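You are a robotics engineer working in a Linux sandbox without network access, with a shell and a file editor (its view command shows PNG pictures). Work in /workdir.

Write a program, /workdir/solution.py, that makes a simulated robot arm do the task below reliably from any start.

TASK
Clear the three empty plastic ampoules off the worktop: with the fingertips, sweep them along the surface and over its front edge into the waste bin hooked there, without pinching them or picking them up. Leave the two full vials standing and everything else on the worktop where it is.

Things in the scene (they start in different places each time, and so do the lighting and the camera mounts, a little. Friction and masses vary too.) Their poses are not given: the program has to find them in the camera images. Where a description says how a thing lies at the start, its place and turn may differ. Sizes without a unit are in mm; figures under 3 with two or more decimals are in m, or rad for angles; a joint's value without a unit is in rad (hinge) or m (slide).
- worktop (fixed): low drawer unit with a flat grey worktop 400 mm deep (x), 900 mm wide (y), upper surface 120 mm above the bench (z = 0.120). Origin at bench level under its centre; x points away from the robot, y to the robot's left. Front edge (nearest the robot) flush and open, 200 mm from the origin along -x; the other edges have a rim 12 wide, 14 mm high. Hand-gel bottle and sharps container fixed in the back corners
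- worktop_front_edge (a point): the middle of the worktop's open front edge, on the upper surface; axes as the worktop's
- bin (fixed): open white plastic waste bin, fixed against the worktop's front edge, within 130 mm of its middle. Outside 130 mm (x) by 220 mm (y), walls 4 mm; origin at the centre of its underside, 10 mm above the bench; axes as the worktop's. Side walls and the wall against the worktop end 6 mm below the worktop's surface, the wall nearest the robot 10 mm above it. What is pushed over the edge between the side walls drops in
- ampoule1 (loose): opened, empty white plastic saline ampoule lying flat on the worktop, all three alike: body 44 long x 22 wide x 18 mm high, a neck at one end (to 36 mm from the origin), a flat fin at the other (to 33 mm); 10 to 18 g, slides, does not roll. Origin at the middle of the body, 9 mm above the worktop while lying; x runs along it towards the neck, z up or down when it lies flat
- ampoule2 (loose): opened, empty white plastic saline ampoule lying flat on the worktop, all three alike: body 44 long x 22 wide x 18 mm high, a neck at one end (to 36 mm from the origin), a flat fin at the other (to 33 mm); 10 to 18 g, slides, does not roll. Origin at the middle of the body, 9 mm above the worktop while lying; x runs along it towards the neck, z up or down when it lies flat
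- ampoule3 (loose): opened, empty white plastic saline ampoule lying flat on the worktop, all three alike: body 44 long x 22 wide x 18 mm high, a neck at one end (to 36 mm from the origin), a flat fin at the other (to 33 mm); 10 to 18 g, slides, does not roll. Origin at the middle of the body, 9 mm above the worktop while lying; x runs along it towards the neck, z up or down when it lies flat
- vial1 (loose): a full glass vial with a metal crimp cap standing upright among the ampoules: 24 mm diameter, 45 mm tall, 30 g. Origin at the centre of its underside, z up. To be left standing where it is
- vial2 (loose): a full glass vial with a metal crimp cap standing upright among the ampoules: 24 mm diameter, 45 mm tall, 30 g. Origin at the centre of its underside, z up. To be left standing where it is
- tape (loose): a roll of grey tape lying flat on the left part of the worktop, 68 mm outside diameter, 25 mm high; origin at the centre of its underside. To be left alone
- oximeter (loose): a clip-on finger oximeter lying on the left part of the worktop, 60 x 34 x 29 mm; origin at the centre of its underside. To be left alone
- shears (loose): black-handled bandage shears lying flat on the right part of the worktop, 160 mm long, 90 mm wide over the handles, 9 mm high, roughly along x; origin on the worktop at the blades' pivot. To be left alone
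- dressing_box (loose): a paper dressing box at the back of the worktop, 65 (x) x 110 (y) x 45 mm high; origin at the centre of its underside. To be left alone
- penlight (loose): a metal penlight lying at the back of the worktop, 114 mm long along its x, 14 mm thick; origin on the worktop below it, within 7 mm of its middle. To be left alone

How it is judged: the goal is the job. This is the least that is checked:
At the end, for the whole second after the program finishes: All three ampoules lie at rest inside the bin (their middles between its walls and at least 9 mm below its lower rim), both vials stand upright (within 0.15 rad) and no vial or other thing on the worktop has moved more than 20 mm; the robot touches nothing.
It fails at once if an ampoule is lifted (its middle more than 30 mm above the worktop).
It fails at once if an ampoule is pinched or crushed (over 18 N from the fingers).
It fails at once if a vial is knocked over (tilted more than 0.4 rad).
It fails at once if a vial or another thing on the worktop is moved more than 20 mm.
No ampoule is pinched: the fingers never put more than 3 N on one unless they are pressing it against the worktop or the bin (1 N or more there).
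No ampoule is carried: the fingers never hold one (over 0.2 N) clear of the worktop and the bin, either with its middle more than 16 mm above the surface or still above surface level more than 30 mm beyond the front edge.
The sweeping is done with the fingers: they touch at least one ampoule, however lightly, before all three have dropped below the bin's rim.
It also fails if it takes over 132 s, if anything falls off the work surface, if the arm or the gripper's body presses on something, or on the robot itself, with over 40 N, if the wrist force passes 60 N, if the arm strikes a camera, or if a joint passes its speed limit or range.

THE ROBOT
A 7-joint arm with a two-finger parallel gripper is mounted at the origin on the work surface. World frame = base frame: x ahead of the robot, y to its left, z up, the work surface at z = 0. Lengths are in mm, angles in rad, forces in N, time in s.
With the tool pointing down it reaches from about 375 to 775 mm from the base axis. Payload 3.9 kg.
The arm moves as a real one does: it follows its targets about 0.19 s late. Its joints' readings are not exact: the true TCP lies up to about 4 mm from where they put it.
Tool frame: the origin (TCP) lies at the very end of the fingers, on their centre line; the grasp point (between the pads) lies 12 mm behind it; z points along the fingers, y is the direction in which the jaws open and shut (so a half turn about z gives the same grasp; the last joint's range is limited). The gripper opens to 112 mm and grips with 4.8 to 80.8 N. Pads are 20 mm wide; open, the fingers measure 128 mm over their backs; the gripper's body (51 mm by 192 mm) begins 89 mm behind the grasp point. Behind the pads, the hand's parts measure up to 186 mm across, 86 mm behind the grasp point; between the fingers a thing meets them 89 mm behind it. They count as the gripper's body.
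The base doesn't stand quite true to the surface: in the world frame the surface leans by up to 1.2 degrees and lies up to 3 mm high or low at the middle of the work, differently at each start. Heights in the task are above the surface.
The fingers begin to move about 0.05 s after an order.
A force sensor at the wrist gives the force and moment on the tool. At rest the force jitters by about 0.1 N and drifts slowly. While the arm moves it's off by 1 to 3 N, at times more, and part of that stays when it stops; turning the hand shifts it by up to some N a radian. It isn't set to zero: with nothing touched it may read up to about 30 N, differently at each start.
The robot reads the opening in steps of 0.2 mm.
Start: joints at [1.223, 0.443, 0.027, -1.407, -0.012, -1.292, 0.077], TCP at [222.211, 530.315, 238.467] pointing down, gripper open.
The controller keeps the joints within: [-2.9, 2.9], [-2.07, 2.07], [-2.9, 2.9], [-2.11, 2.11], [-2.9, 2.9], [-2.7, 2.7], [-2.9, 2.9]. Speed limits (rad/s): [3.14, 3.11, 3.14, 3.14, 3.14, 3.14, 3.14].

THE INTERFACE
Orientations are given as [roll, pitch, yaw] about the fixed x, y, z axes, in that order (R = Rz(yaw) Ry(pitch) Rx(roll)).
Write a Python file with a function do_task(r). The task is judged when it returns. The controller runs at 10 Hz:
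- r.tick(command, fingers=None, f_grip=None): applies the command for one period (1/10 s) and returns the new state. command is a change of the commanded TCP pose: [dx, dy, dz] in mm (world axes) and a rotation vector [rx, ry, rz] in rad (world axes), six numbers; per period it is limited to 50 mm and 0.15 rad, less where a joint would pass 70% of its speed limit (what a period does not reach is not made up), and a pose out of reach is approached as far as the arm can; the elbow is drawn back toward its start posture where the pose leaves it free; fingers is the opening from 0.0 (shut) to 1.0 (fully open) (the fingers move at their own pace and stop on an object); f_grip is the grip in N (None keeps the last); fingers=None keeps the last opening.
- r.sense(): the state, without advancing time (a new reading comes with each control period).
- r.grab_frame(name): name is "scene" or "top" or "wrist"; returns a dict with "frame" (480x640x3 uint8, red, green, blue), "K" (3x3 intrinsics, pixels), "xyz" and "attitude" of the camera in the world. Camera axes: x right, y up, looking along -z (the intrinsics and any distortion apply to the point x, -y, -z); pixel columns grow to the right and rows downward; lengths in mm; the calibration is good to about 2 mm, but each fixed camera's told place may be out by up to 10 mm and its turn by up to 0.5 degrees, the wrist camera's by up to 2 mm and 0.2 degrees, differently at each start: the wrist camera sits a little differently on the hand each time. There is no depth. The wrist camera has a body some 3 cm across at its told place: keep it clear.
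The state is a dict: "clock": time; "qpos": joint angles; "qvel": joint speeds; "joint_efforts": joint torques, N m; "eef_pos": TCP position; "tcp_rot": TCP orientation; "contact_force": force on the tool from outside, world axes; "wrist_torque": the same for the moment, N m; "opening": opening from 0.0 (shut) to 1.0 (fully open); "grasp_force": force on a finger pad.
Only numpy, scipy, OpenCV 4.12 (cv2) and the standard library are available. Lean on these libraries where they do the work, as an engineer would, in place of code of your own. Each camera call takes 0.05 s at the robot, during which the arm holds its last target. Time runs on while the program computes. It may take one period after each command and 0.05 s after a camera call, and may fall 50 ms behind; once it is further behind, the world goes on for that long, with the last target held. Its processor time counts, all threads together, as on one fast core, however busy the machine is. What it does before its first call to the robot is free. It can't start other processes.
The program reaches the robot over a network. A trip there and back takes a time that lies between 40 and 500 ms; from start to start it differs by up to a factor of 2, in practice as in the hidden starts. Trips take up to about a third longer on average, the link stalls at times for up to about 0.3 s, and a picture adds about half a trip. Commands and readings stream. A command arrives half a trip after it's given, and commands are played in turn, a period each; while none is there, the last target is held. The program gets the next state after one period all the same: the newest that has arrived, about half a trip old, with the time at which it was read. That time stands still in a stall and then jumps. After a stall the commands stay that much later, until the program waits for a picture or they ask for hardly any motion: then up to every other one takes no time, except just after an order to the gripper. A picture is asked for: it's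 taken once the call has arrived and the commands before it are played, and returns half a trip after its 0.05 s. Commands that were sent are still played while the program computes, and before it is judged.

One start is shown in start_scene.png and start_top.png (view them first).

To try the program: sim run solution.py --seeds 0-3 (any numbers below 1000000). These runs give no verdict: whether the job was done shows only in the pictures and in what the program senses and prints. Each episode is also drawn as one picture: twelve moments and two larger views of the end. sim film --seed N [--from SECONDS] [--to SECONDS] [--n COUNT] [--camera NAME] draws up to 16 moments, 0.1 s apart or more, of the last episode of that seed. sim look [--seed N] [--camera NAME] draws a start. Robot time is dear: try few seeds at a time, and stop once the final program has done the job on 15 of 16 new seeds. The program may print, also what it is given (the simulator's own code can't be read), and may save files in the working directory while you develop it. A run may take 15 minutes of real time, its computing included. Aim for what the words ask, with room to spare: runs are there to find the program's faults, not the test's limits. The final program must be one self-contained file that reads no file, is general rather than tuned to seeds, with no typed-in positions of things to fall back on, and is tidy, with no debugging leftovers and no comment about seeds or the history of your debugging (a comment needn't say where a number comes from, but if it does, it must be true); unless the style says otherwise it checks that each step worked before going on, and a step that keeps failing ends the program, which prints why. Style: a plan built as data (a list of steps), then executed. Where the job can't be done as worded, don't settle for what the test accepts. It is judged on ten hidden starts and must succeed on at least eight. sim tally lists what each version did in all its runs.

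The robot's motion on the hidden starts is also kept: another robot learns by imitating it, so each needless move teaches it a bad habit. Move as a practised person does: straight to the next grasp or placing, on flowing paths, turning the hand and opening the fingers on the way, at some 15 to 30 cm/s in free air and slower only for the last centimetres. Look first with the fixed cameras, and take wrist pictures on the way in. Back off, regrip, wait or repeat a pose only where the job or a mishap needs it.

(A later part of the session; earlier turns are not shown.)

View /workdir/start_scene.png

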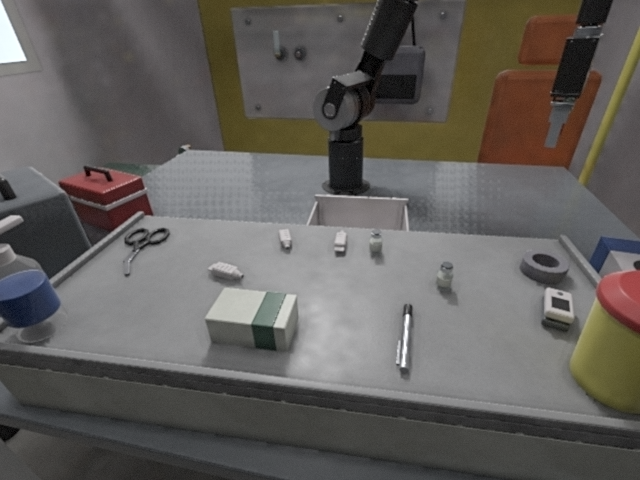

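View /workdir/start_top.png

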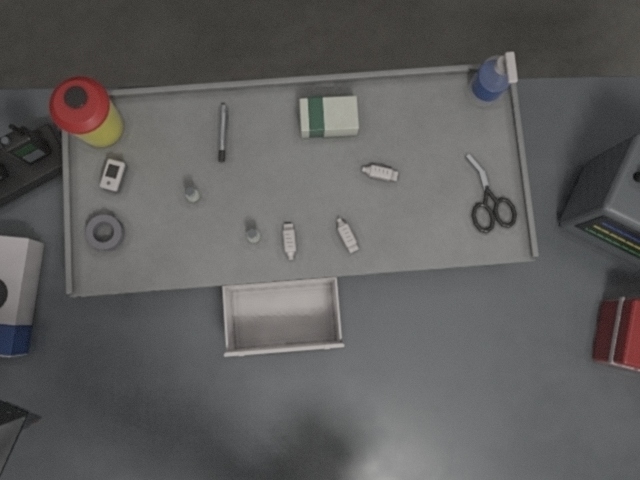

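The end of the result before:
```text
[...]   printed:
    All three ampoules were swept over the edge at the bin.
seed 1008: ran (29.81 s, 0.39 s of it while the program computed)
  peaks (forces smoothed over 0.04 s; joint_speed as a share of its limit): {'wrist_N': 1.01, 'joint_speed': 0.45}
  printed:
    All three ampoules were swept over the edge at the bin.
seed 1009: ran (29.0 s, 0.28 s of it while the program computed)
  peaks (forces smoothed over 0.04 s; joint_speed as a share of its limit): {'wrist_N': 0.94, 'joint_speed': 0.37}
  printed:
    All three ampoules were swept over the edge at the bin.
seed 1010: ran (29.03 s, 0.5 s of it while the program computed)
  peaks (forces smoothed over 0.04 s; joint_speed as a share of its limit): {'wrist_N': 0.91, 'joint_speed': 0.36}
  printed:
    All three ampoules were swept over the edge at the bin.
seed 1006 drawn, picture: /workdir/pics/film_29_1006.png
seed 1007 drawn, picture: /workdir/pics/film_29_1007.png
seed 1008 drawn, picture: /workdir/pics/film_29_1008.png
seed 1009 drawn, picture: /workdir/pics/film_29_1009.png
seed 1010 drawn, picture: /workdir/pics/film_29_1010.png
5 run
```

```bash
cd /workdir && python3 -c "
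import cv2,numpy as np
ims=[cv2.imread(f'pics/film_29_{s}.png')[675:] for s in range(1006,1011)]
cv2.imwrite('/tmp/e1.png',np.vstack(ims[:3]));cv2.imwrite('/tmp/e2.png',np.vstack(ims[3:]))
"
```

View /tmp/e1.png

View /tmp/e2.png

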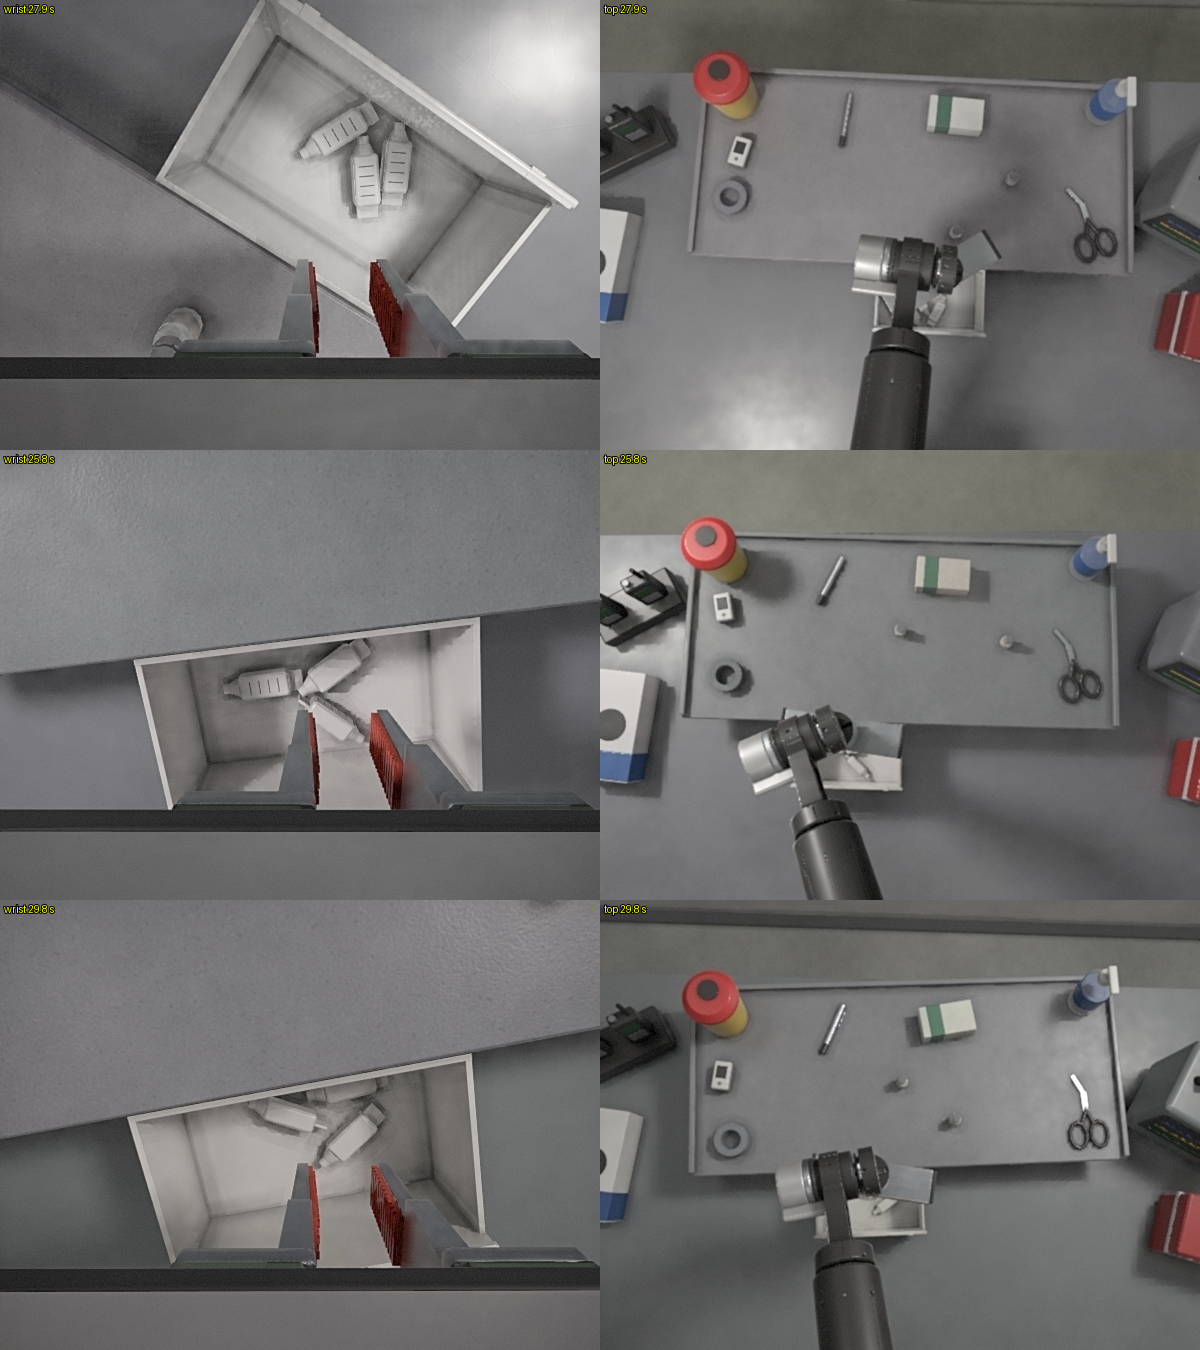

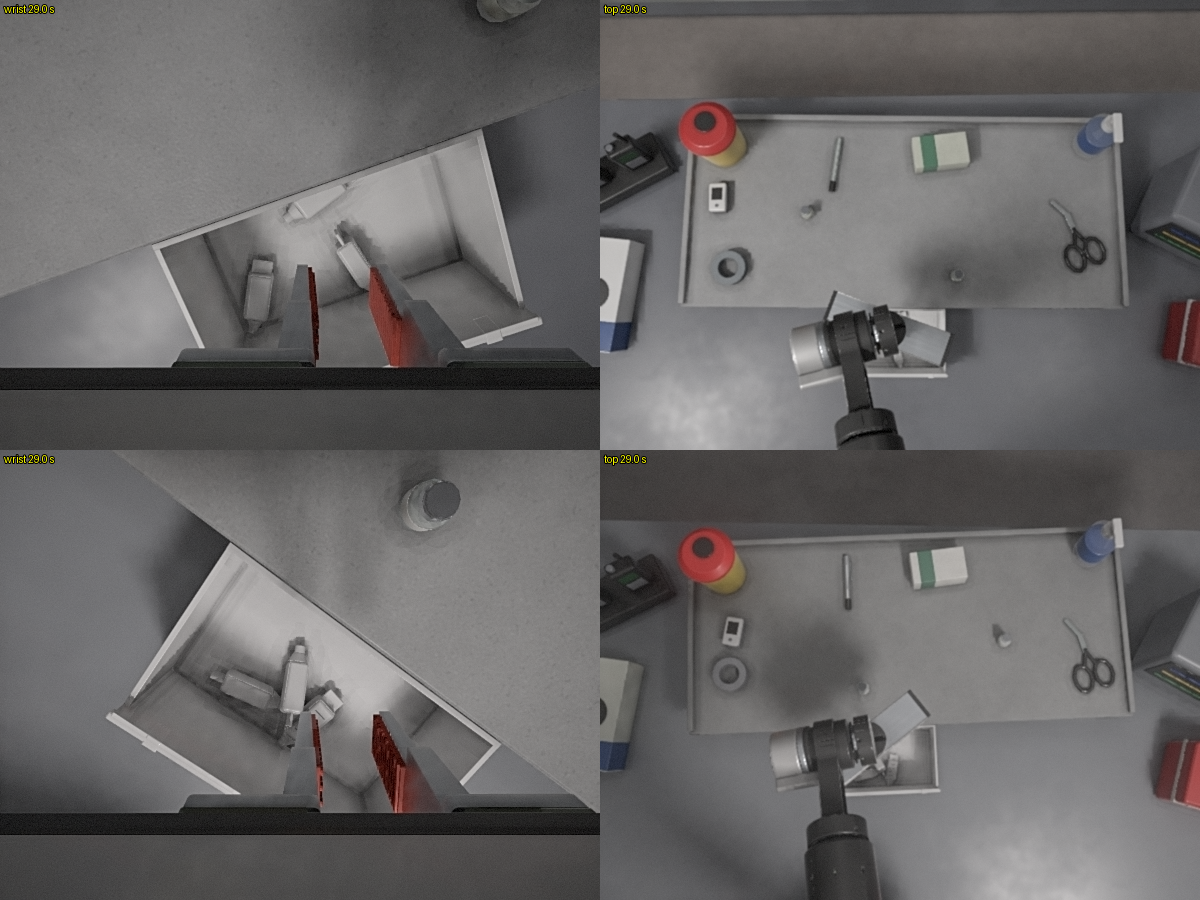

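```bash
cd /workdir && sim run solution.py --seeds 1011-1015 && python3 -c "
import cv2,numpy as np,glob
ims=[cv2.imread(glob.glob(f'pics/film_*_{s}.png')[0])[675:] for s in range(1011,1016)]
cv2.imwrite('/tmp/e1.png',np.vstack(ims[:3]));cv2.imwrite('/tmp/e2.png',np.vstack(ims[3:]))
"
```

View /tmp/e1.png

View /tmp/e2.png

```text
seed 1011: ran (28.72 s, 0.54 s of it while the program computed)
  peaks (forces smoothed over 0.04 s; joint_speed as a share of its limit): {'wrist_N': 1.0, 'joint_speed': 0.4}
  printed:
    All three ampoules were swept over the edge at the bin.
seed 1012: ran (23.6 s, 0.37 s of it while the program computed)
  peaks (forces smoothed over 0.04 s; joint_speed as a share of its limit): {'wrist_N': 0.88, 'joint_speed': 0.32}
  printed:
    All three ampoules were swept over the edge at the bin.
seed 1013: ran (25.67 s, 0.38 s of it while the program computed)
  peaks (forces smoothed over 0.04 s; joint_speed as a share of its limit): {'wrist_N': 0.9, 'joint_speed': 0.49}
  printed:
    All three ampoules were swept over the edge at the bin.
seed 1014: ran (28.37 s, 0.56 s of it while the program computed)
  peaks (forces smoothed over 0.04 s; joint_speed as a share of its limit): {'wrist_N': 0.91, 'joint_speed': 0.37}
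  printed:
    All three ampoules were swept over the edge at the bin.
seed 1015: ran (29.49 s, 0.36 s of it while the program computed)
  peaks (forces smoothed over 0.04 s; joint_speed as a share of its limit): {'wrist_N': 1.18, 'joint_speed': 0.37}
  printed:
    All three ampoules were swept over the edge at the bin.
seed 1011 drawn, picture: /workdir/pics/film_34_1011.png
seed 1012 drawn, picture: /workdir/pics/film_34_1012.png
seed 1013 drawn, picture: /workdir/pics/film_34_1013.png
seed 1014 drawn, picture: /workdir/pics/film_34_1014.png
seed 1015 drawn, picture: /workdir/pics/film_34_1015.png
5 run
```

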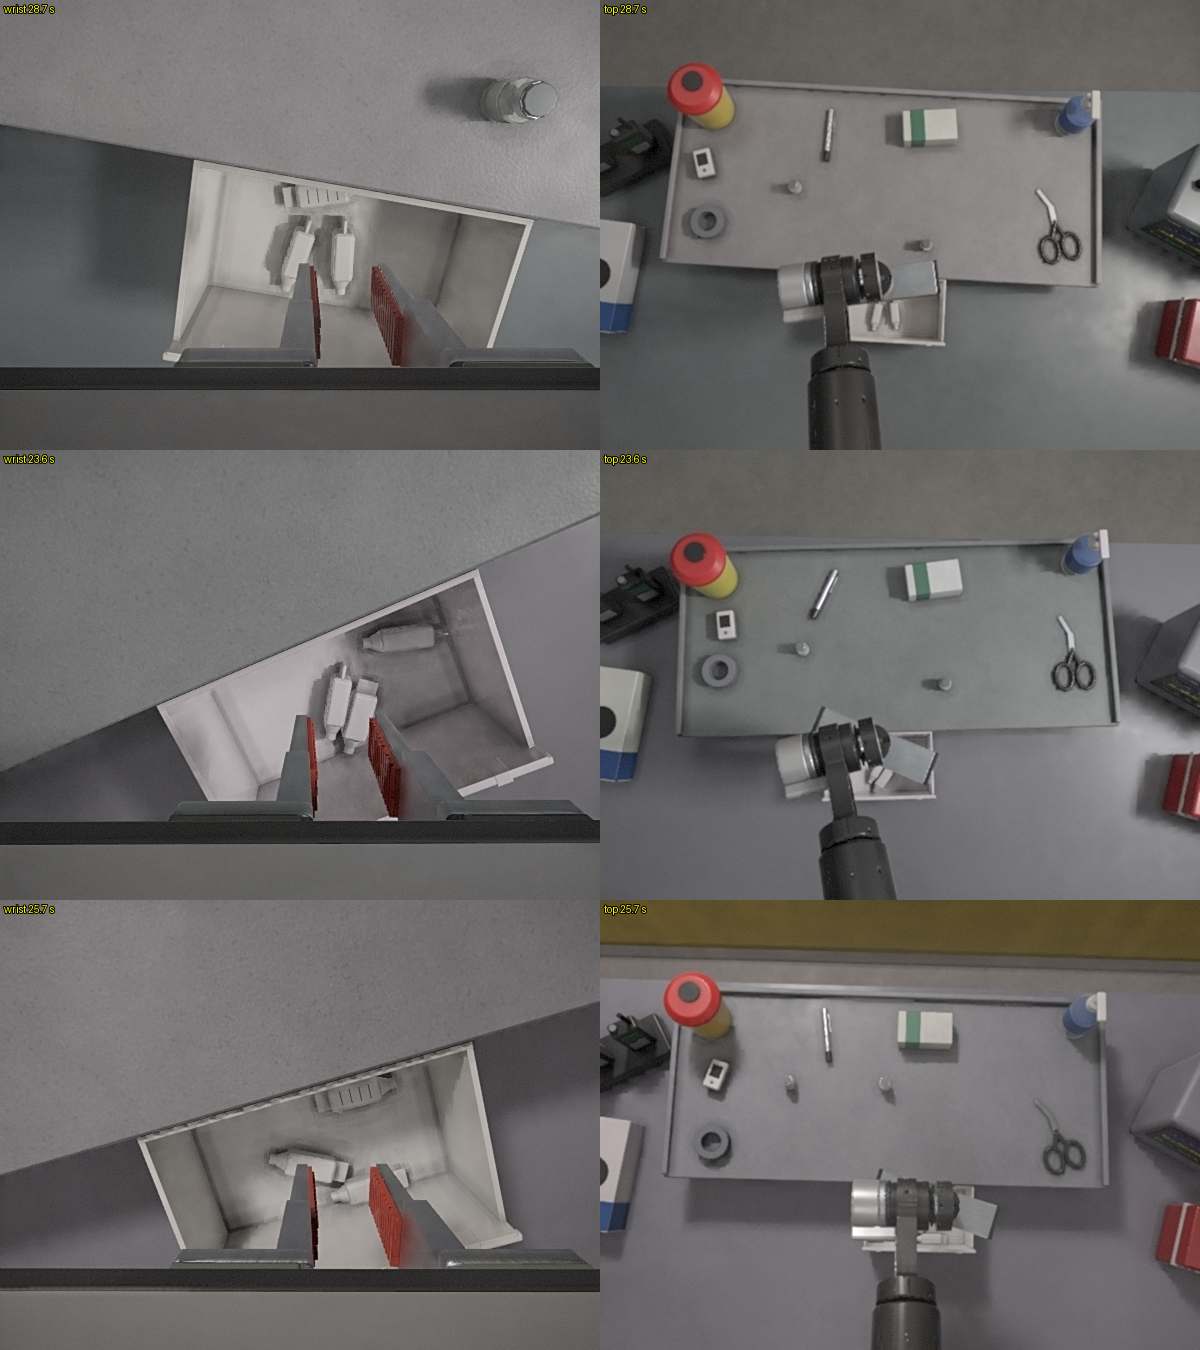

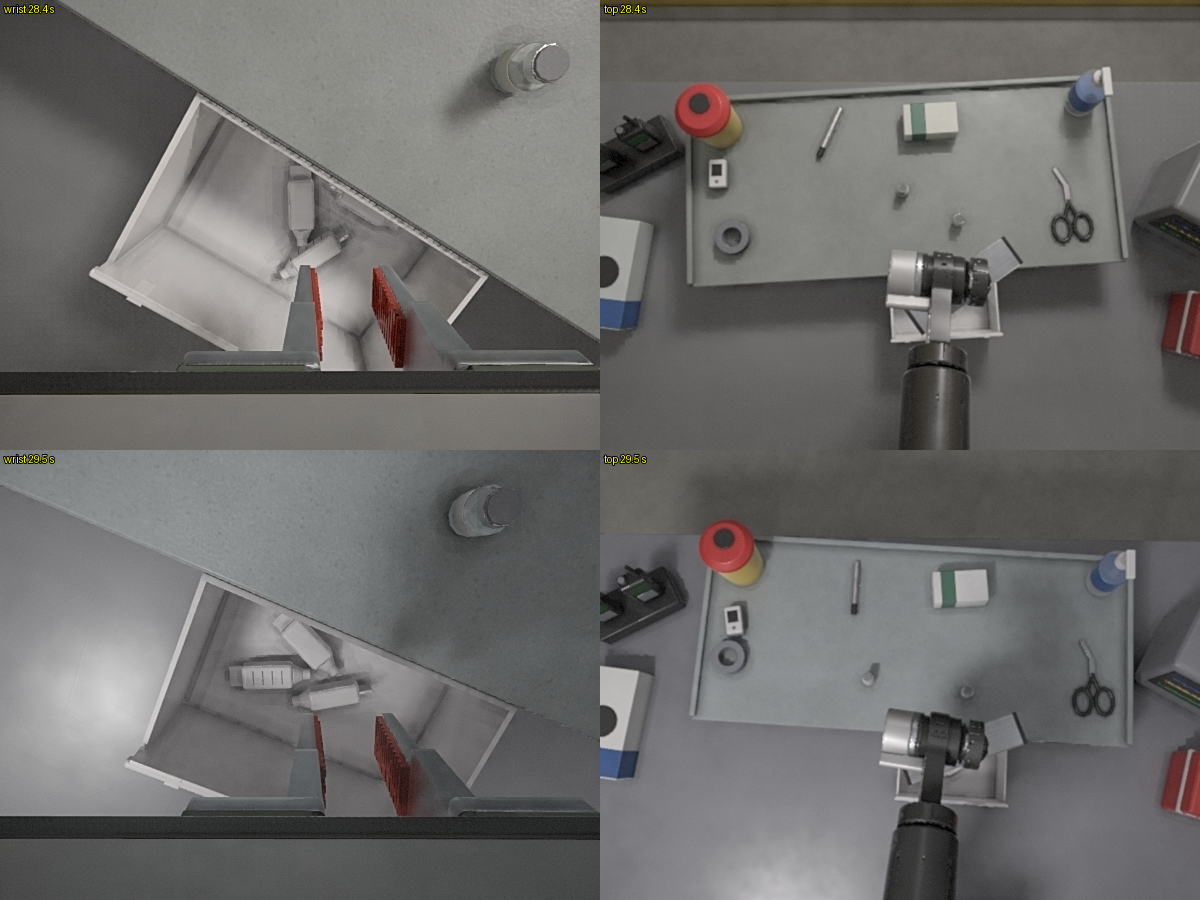

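```bash
cd /workdir && for s in $(seq 1000 1015); do sim look --seed $s --camera top | tail -1; done > /tmp/looks.txt; cat /tmp/looks.txt | head -3; python3 -c "
import cv2,numpy as np,glob,re
i=cv2.imread('pics/film_34_1014.png')[675:]
cv2.imwrite('/tmp/z.png',cv2.resize(i[130:330,230:480],None,fx=4,fy=4,interpolation=cv2.INTER_CUBIC))
L=[re.search(r'/\S+png',l).group(0) for l in open('/tmp/looks.txt')]
print(cv2.imread(L[0]).shape)
out=[]
for s,l in zip(range(1000,1016),L):
    a=cv2.resize(cv2.imread(l),(600,450),interpolation=cv2.INTER_AREA); b=cv2.imread(glob.glob(f'pics/film_*_{s}.png')[0])[675:,600:]
    ga,gb=[cv2.cvtColor(x,cv2.COLOR_BGR2GRAY) for x in (a,b)]
    o=np.dstack([gb,gb,ga])[50:320,50:560].copy()
    cv2.putText(o,str(s),(5,15),0,.5,(0,255,255),1); out.append(o)
for k in (0,1):
    o=out[8*k:8*k+8]; cv2.imwrite(f'/tmp/d{k}.png',cv2.resize(np.vstack([np.hstack(o[j:j+2]) for j in range(0,8,2)]),None,fx=1.4,fy=1.4))
"; sim tally; md5sum solution.py
```

View /tmp/z.png

View /tmp/d0.png

View /tmp/d1.png

```text
picture: /workdir/pics/look_146.png
picture: /workdir/pics/look_147.png
picture: /workdir/pics/look_148.png
(480, 640, 3)
version 1, grab.py: 2 runs, on seeds 0-1; peak wrist force 0 N, highest fall 0 mm
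version 2, explore.py: 1 runs, on seeds 0; peak wrist force 45 N, highest fall 0 mm
version 3, dev.py: 1 runs, on seeds 0; peak wrist force 1 N, highest fall 70 mm
version 4, exp.py: 1 runs, on seeds 26; peak wrist force 1 N, highest fall 0 mm
version 5, exp.py: 1 runs, on seeds 26; peak wrist force 2 N, highest fall 0 mm
version 6, dev.py: 4 runs, on seeds 0,9,17,49; peak wrist force 1 N, highest fall 74 mm
version 7, dev.py: 4 runs, on seeds 9,14,21,38; peak wrist force 2 N, highest fall 71 mm
version 8, dev.py: 3 runs, on seeds 28,92,98; peak wrist force 1 N, highest fall 70 mm
version 9, exp.py: 1 runs, on seeds 42; peak wrist force 1 N, highest fall 62 mm
version 10, solution.py as it stands: 16 runs, on seeds 1000-1015; peak wrist force 2 N, highest fall 76 mm
80c08b9dc7e0fa2801ecb1e192e982de  solution.py
```

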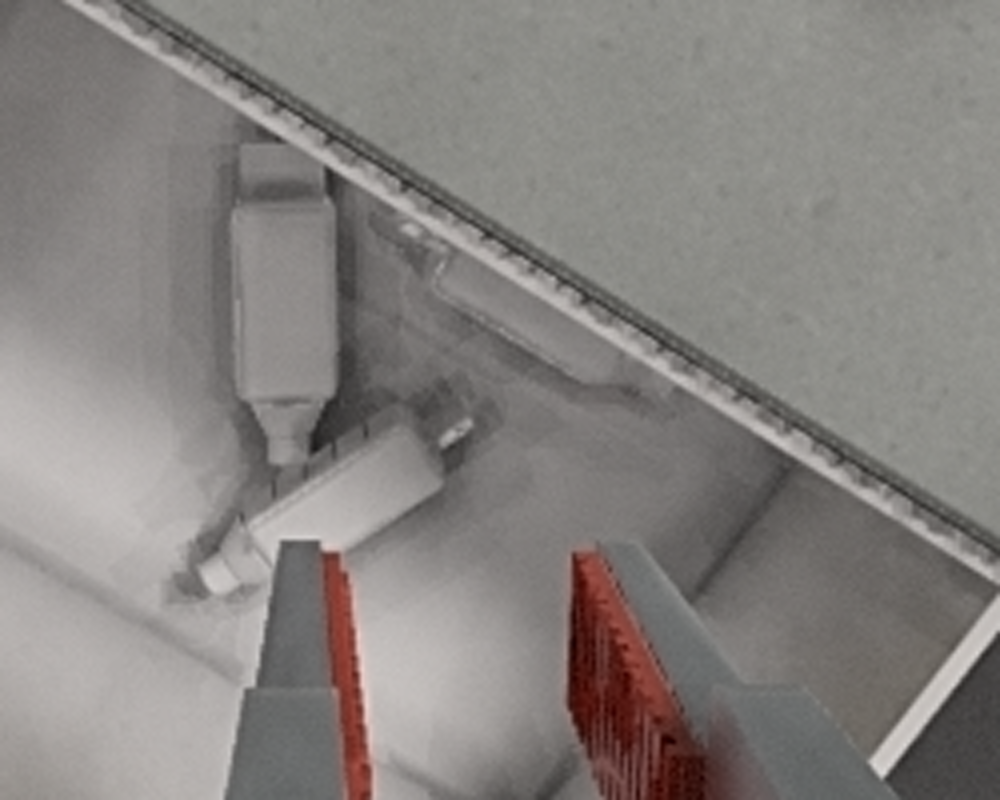

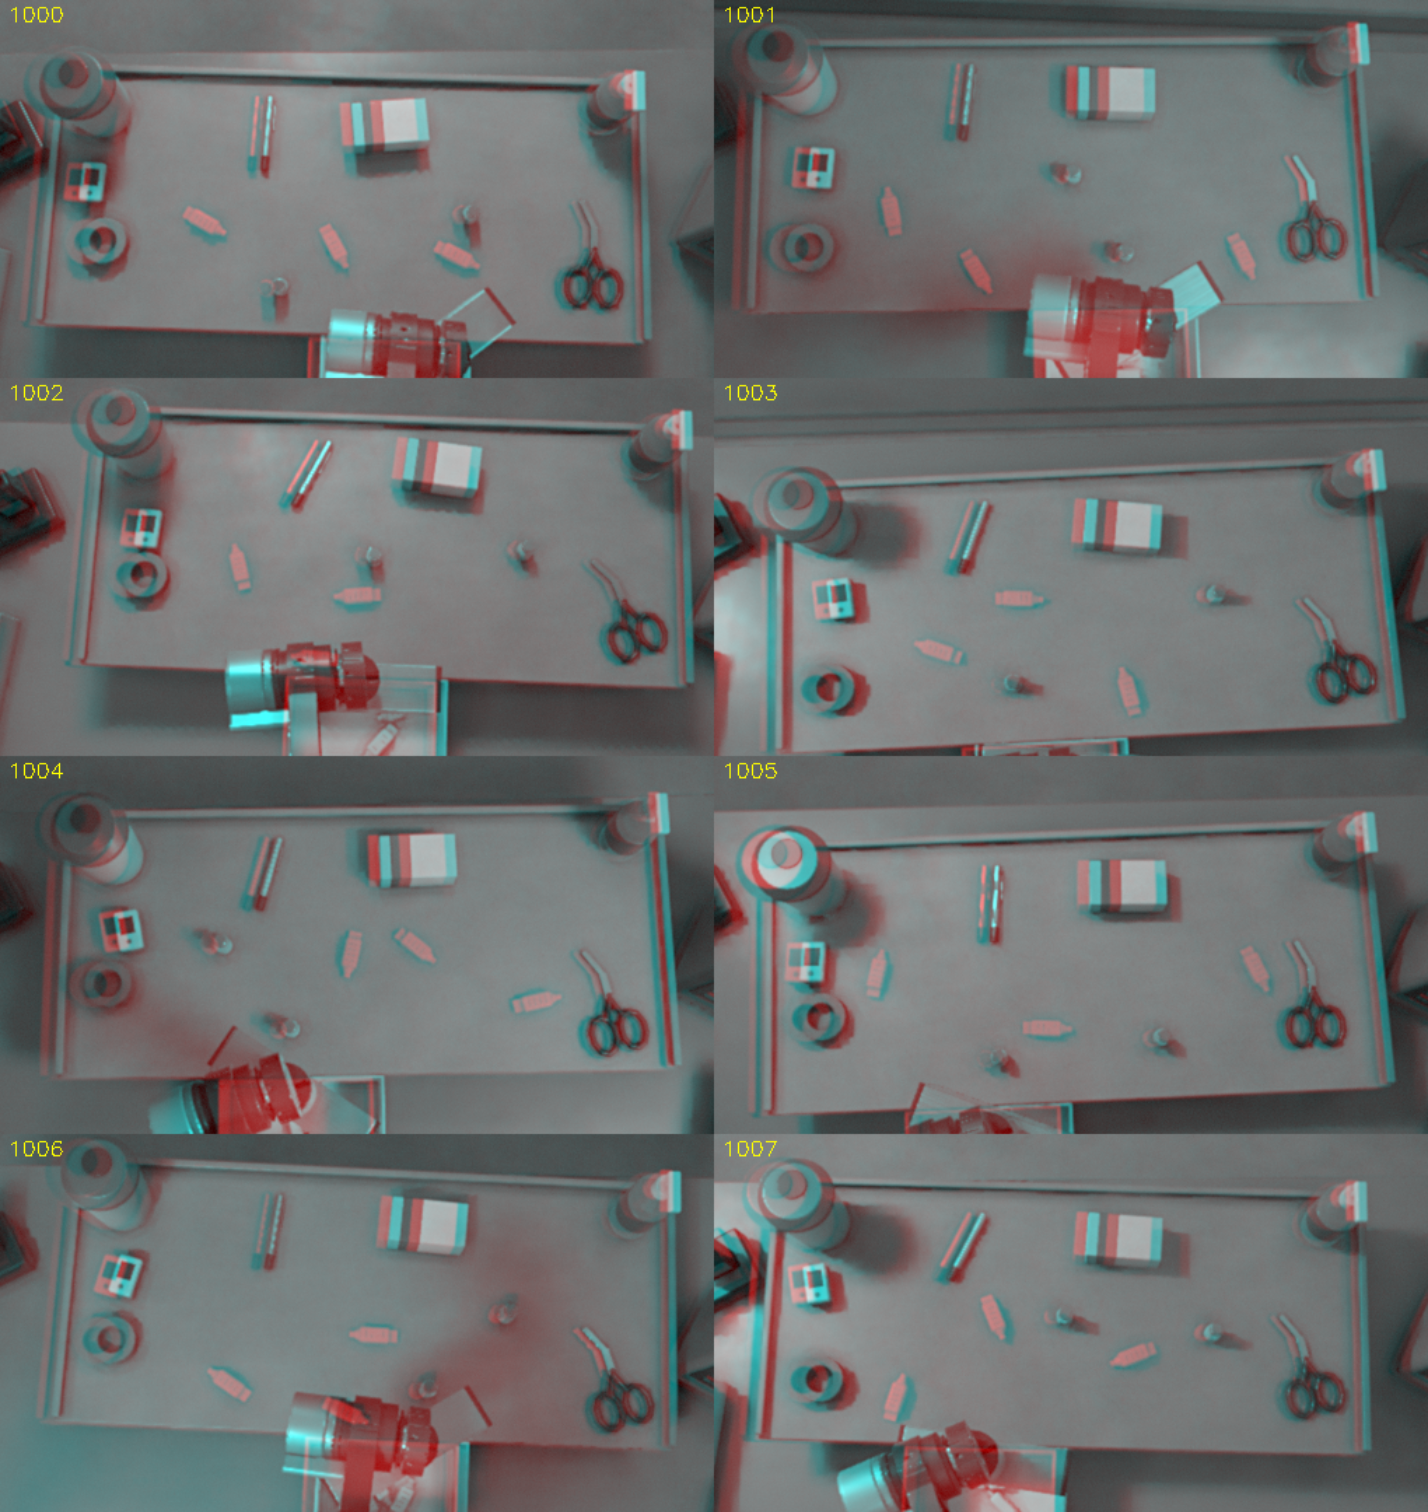

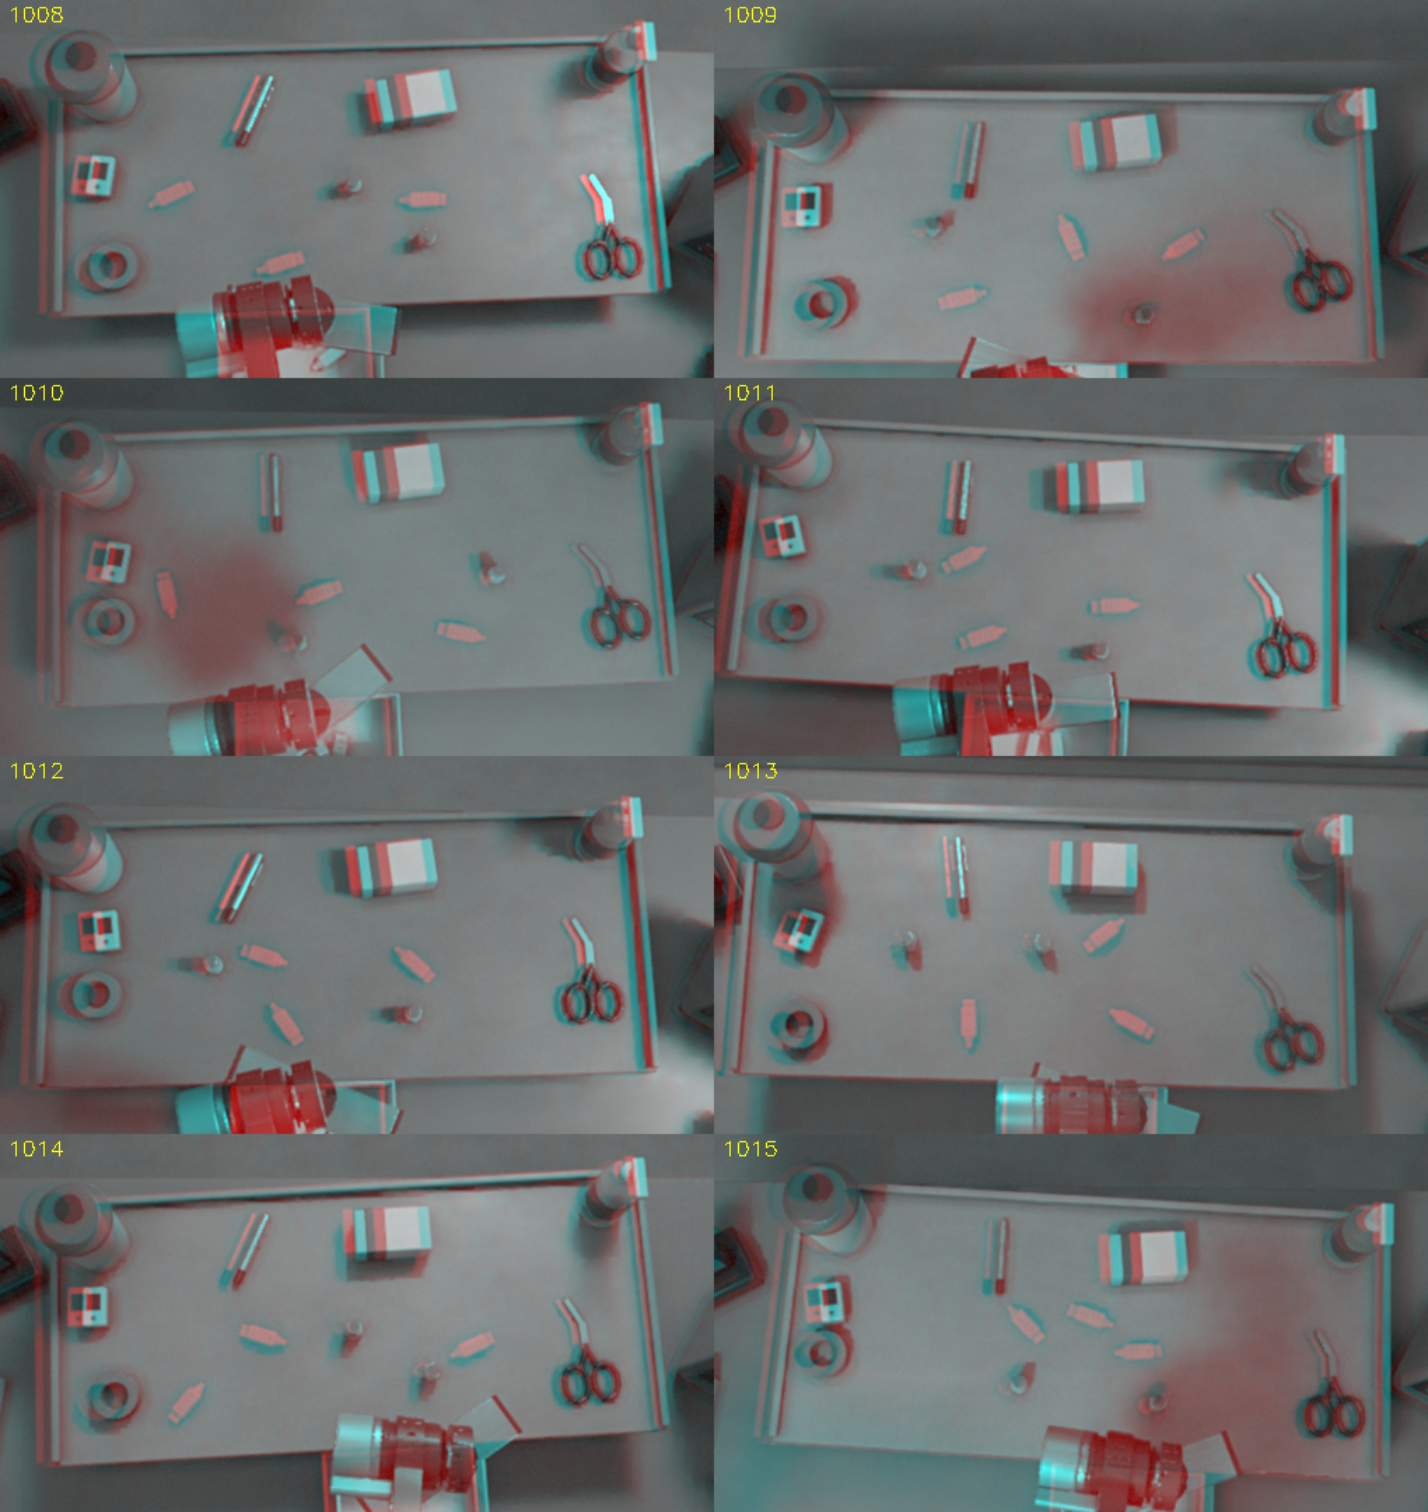

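```bash
cd /workdir && python3 -c "
import cv2,numpy as np,glob,re
L=[re.search(r'/\S+png',l).group(0) for l in open('/tmp/looks.txt')]
out=[]
sift=cv2.SIFT_create(contrastThreshold=.015)
for s,l in zip(range(1000,1016),L):
    ga=cv2.imread(l,0); gb=cv2.imread(glob.glob(f'pics/film_*_{s}.png')[0],0)[675:,600:]
    (ka,da),(kb,db)=sift.detectAndCompute(ga,None),sift.detectAndCompute(gb,None)
    m=[p for p,q in cv2.BFMatcher().knnMatch(da,db,k=2) if p.distance<.7*q.distance]
    A,inl=cv2.estimateAffine2D(np.float32([ka[p.queryIdx].pt for p in m]),np.float32([kb[p.trainIdx].pt for p in m]),ransacReprojThreshold=1)
    print(s,A.round(3).tolist(),inl.sum(),len(m))
    ga=cv2.warpAffine(ga,A,(600,450))
    o=np.dstack([gb,gb,ga])[50:320,50:560].copy()
    cv2.putText(o,str(s),(5,15),0,.5,(0,255,255),1); out.append(o)
for k in (0,1):
    o=out[8*k:8*k+8]; cv2.imwrite(f'/tmp/d{k}.png',cv2.resize(np.vstack([np.hstack(o[j:j+2]) for j in range(0,8,2)]),None,fx=1.4,fy=1.4))
"
```

View /tmp/d0.png

View /tmp/d1.png

```text
1000 [[0.926, -0.0, 12.177], [-0.0, 0.926, 2.099]] 115 187
1001 [[0.925, -0.0, 12.257], [0.0, 0.925, 2.014]] 90 143
1002 [[0.926, 0.0, 12.113], [-0.0, 0.926, 1.927]] 151 219
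1003 [[0.926, 0.001, 11.994], [-0.0, 0.926, 1.976]] 124 195
1004 [[0.926, 0.0, 12.056], [0.0, 0.925, 1.987]] 111 156
1005 [[0.925, -0.0, 12.59], [-0.0, 0.926, 2.133]] 101 188
1006 [[0.926, -0.0, 12.094], [0.0, 0.924, 2.218]] 89 160
1007 [[0.926, -0.001, 12.221], [-0.0, 0.927, 1.839]] 120 215
1008 [[0.926, -0.0, 12.173], [-0.001, 0.925, 2.134]] 108 193
1009 [[0.926, -0.001, 12.131], [-0.0, 0.926, 1.909]] 84 150
1010 [[0.926, 0.0, 11.954], [0.0, 0.922, 2.551]] 64 151
1011 [[0.926, -0.0, 12.256], [-0.0, 0.927, 1.905]] 111 175
1012 [[0.926, 0.001, 11.925], [0.0, 0.925, 2.053]] 98 162
1013 [[0.926, 0.001, 11.906], [0.001, 0.925, 1.837]] 111 189
1014 [[0.926, 0.001, 11.95], [0.0, 0.925, 2.01]] 122 208
1015 [[0.926, 0.001, 12.124], [0.001, 0.925, 1.711]] 93 158
```

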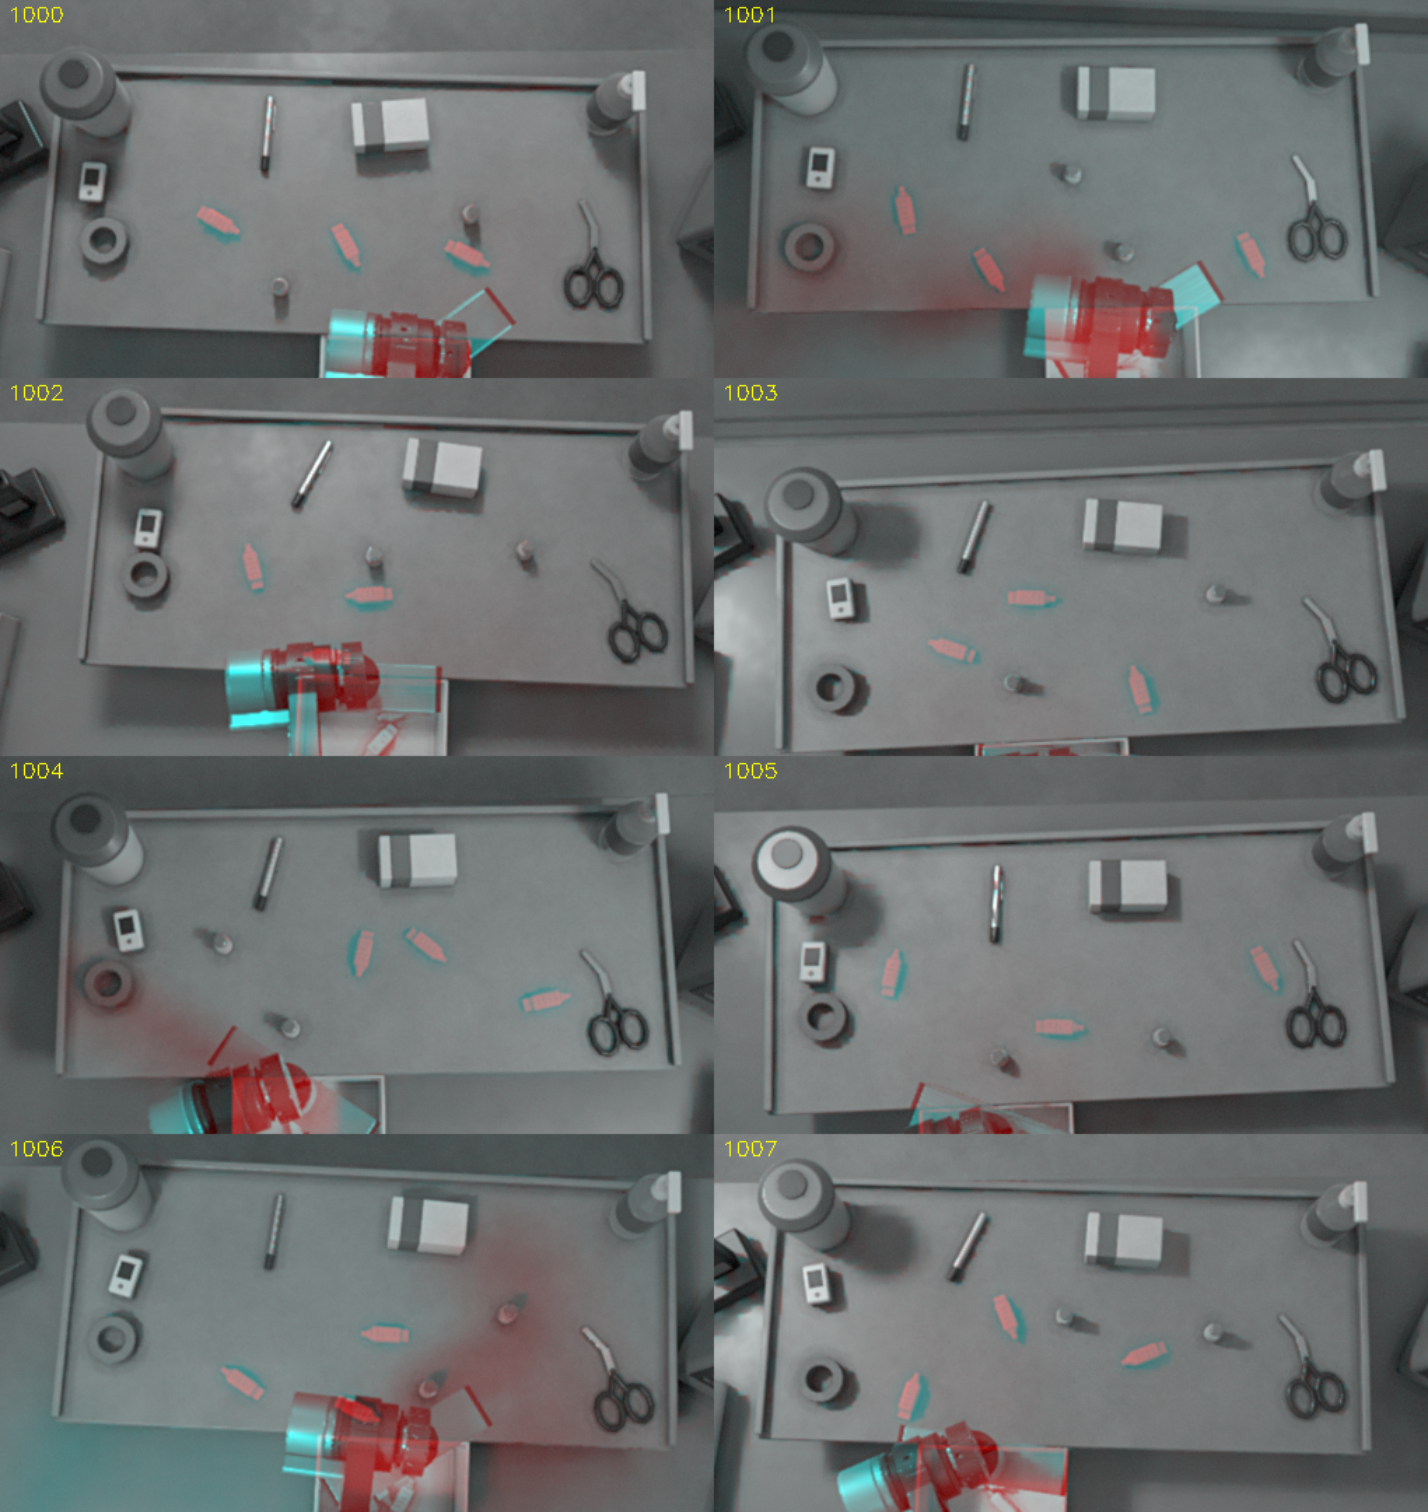

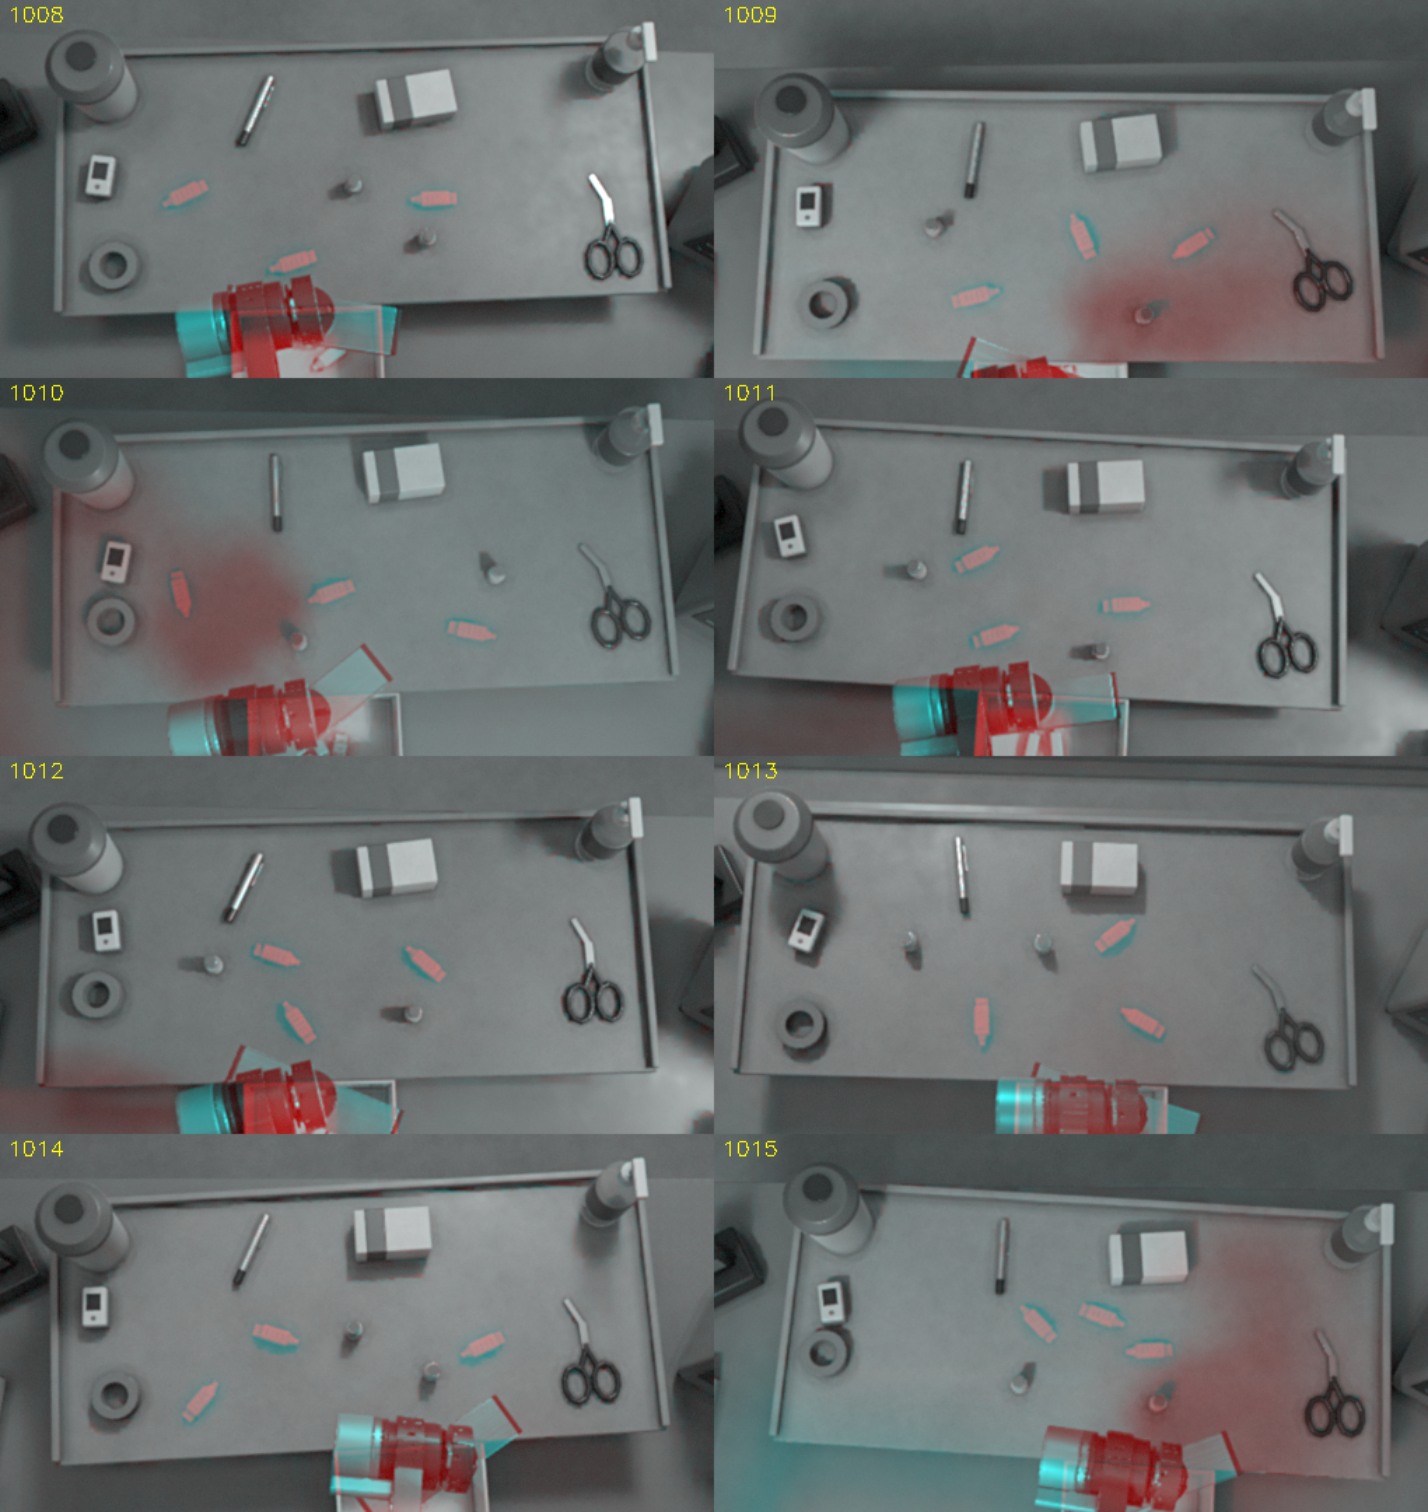

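```bash
cd /workdir && grep -nE "^import|^from|open\(|imwrite|imread|seed|debug|TODO|print\(" solution.py; python3 -m pyflakes solution.py 2>&1 | head; wc -l solution.py
```

```text
11:from dataclasses import dataclass
12:from itertools import product
14:import cv2
15:import numpy as np
16:from scipy import ndimage, sparse
17:from scipy.interpolate import CubicSpline
18:from scipy.optimize import least_squares
19:from scipy.sparse.csgraph import dijkstra
20:from scipy.spatial.transform import Rotation
21:from scipy.stats import siegelslopes
511:    def footprint(self):
561:    CENTRES, RADII = np.array([push.footprint() for push in PUSHES]), np.array([12] * 5 + [6] * 4)
844:                print(f"Trying '{step.action}' again: {failure}.")
897:            print("The wrist camera shows no ampoule there after all.")
930:        print("The fingers met something and lifted off.")
942:        print("An ampoule seems to have stayed on the worktop; going back for it.")
953:        print(f"Stopped: {failure}.")
955:        print("All three ampoules were swept over the edge at the bin.")
955 solution.py
```

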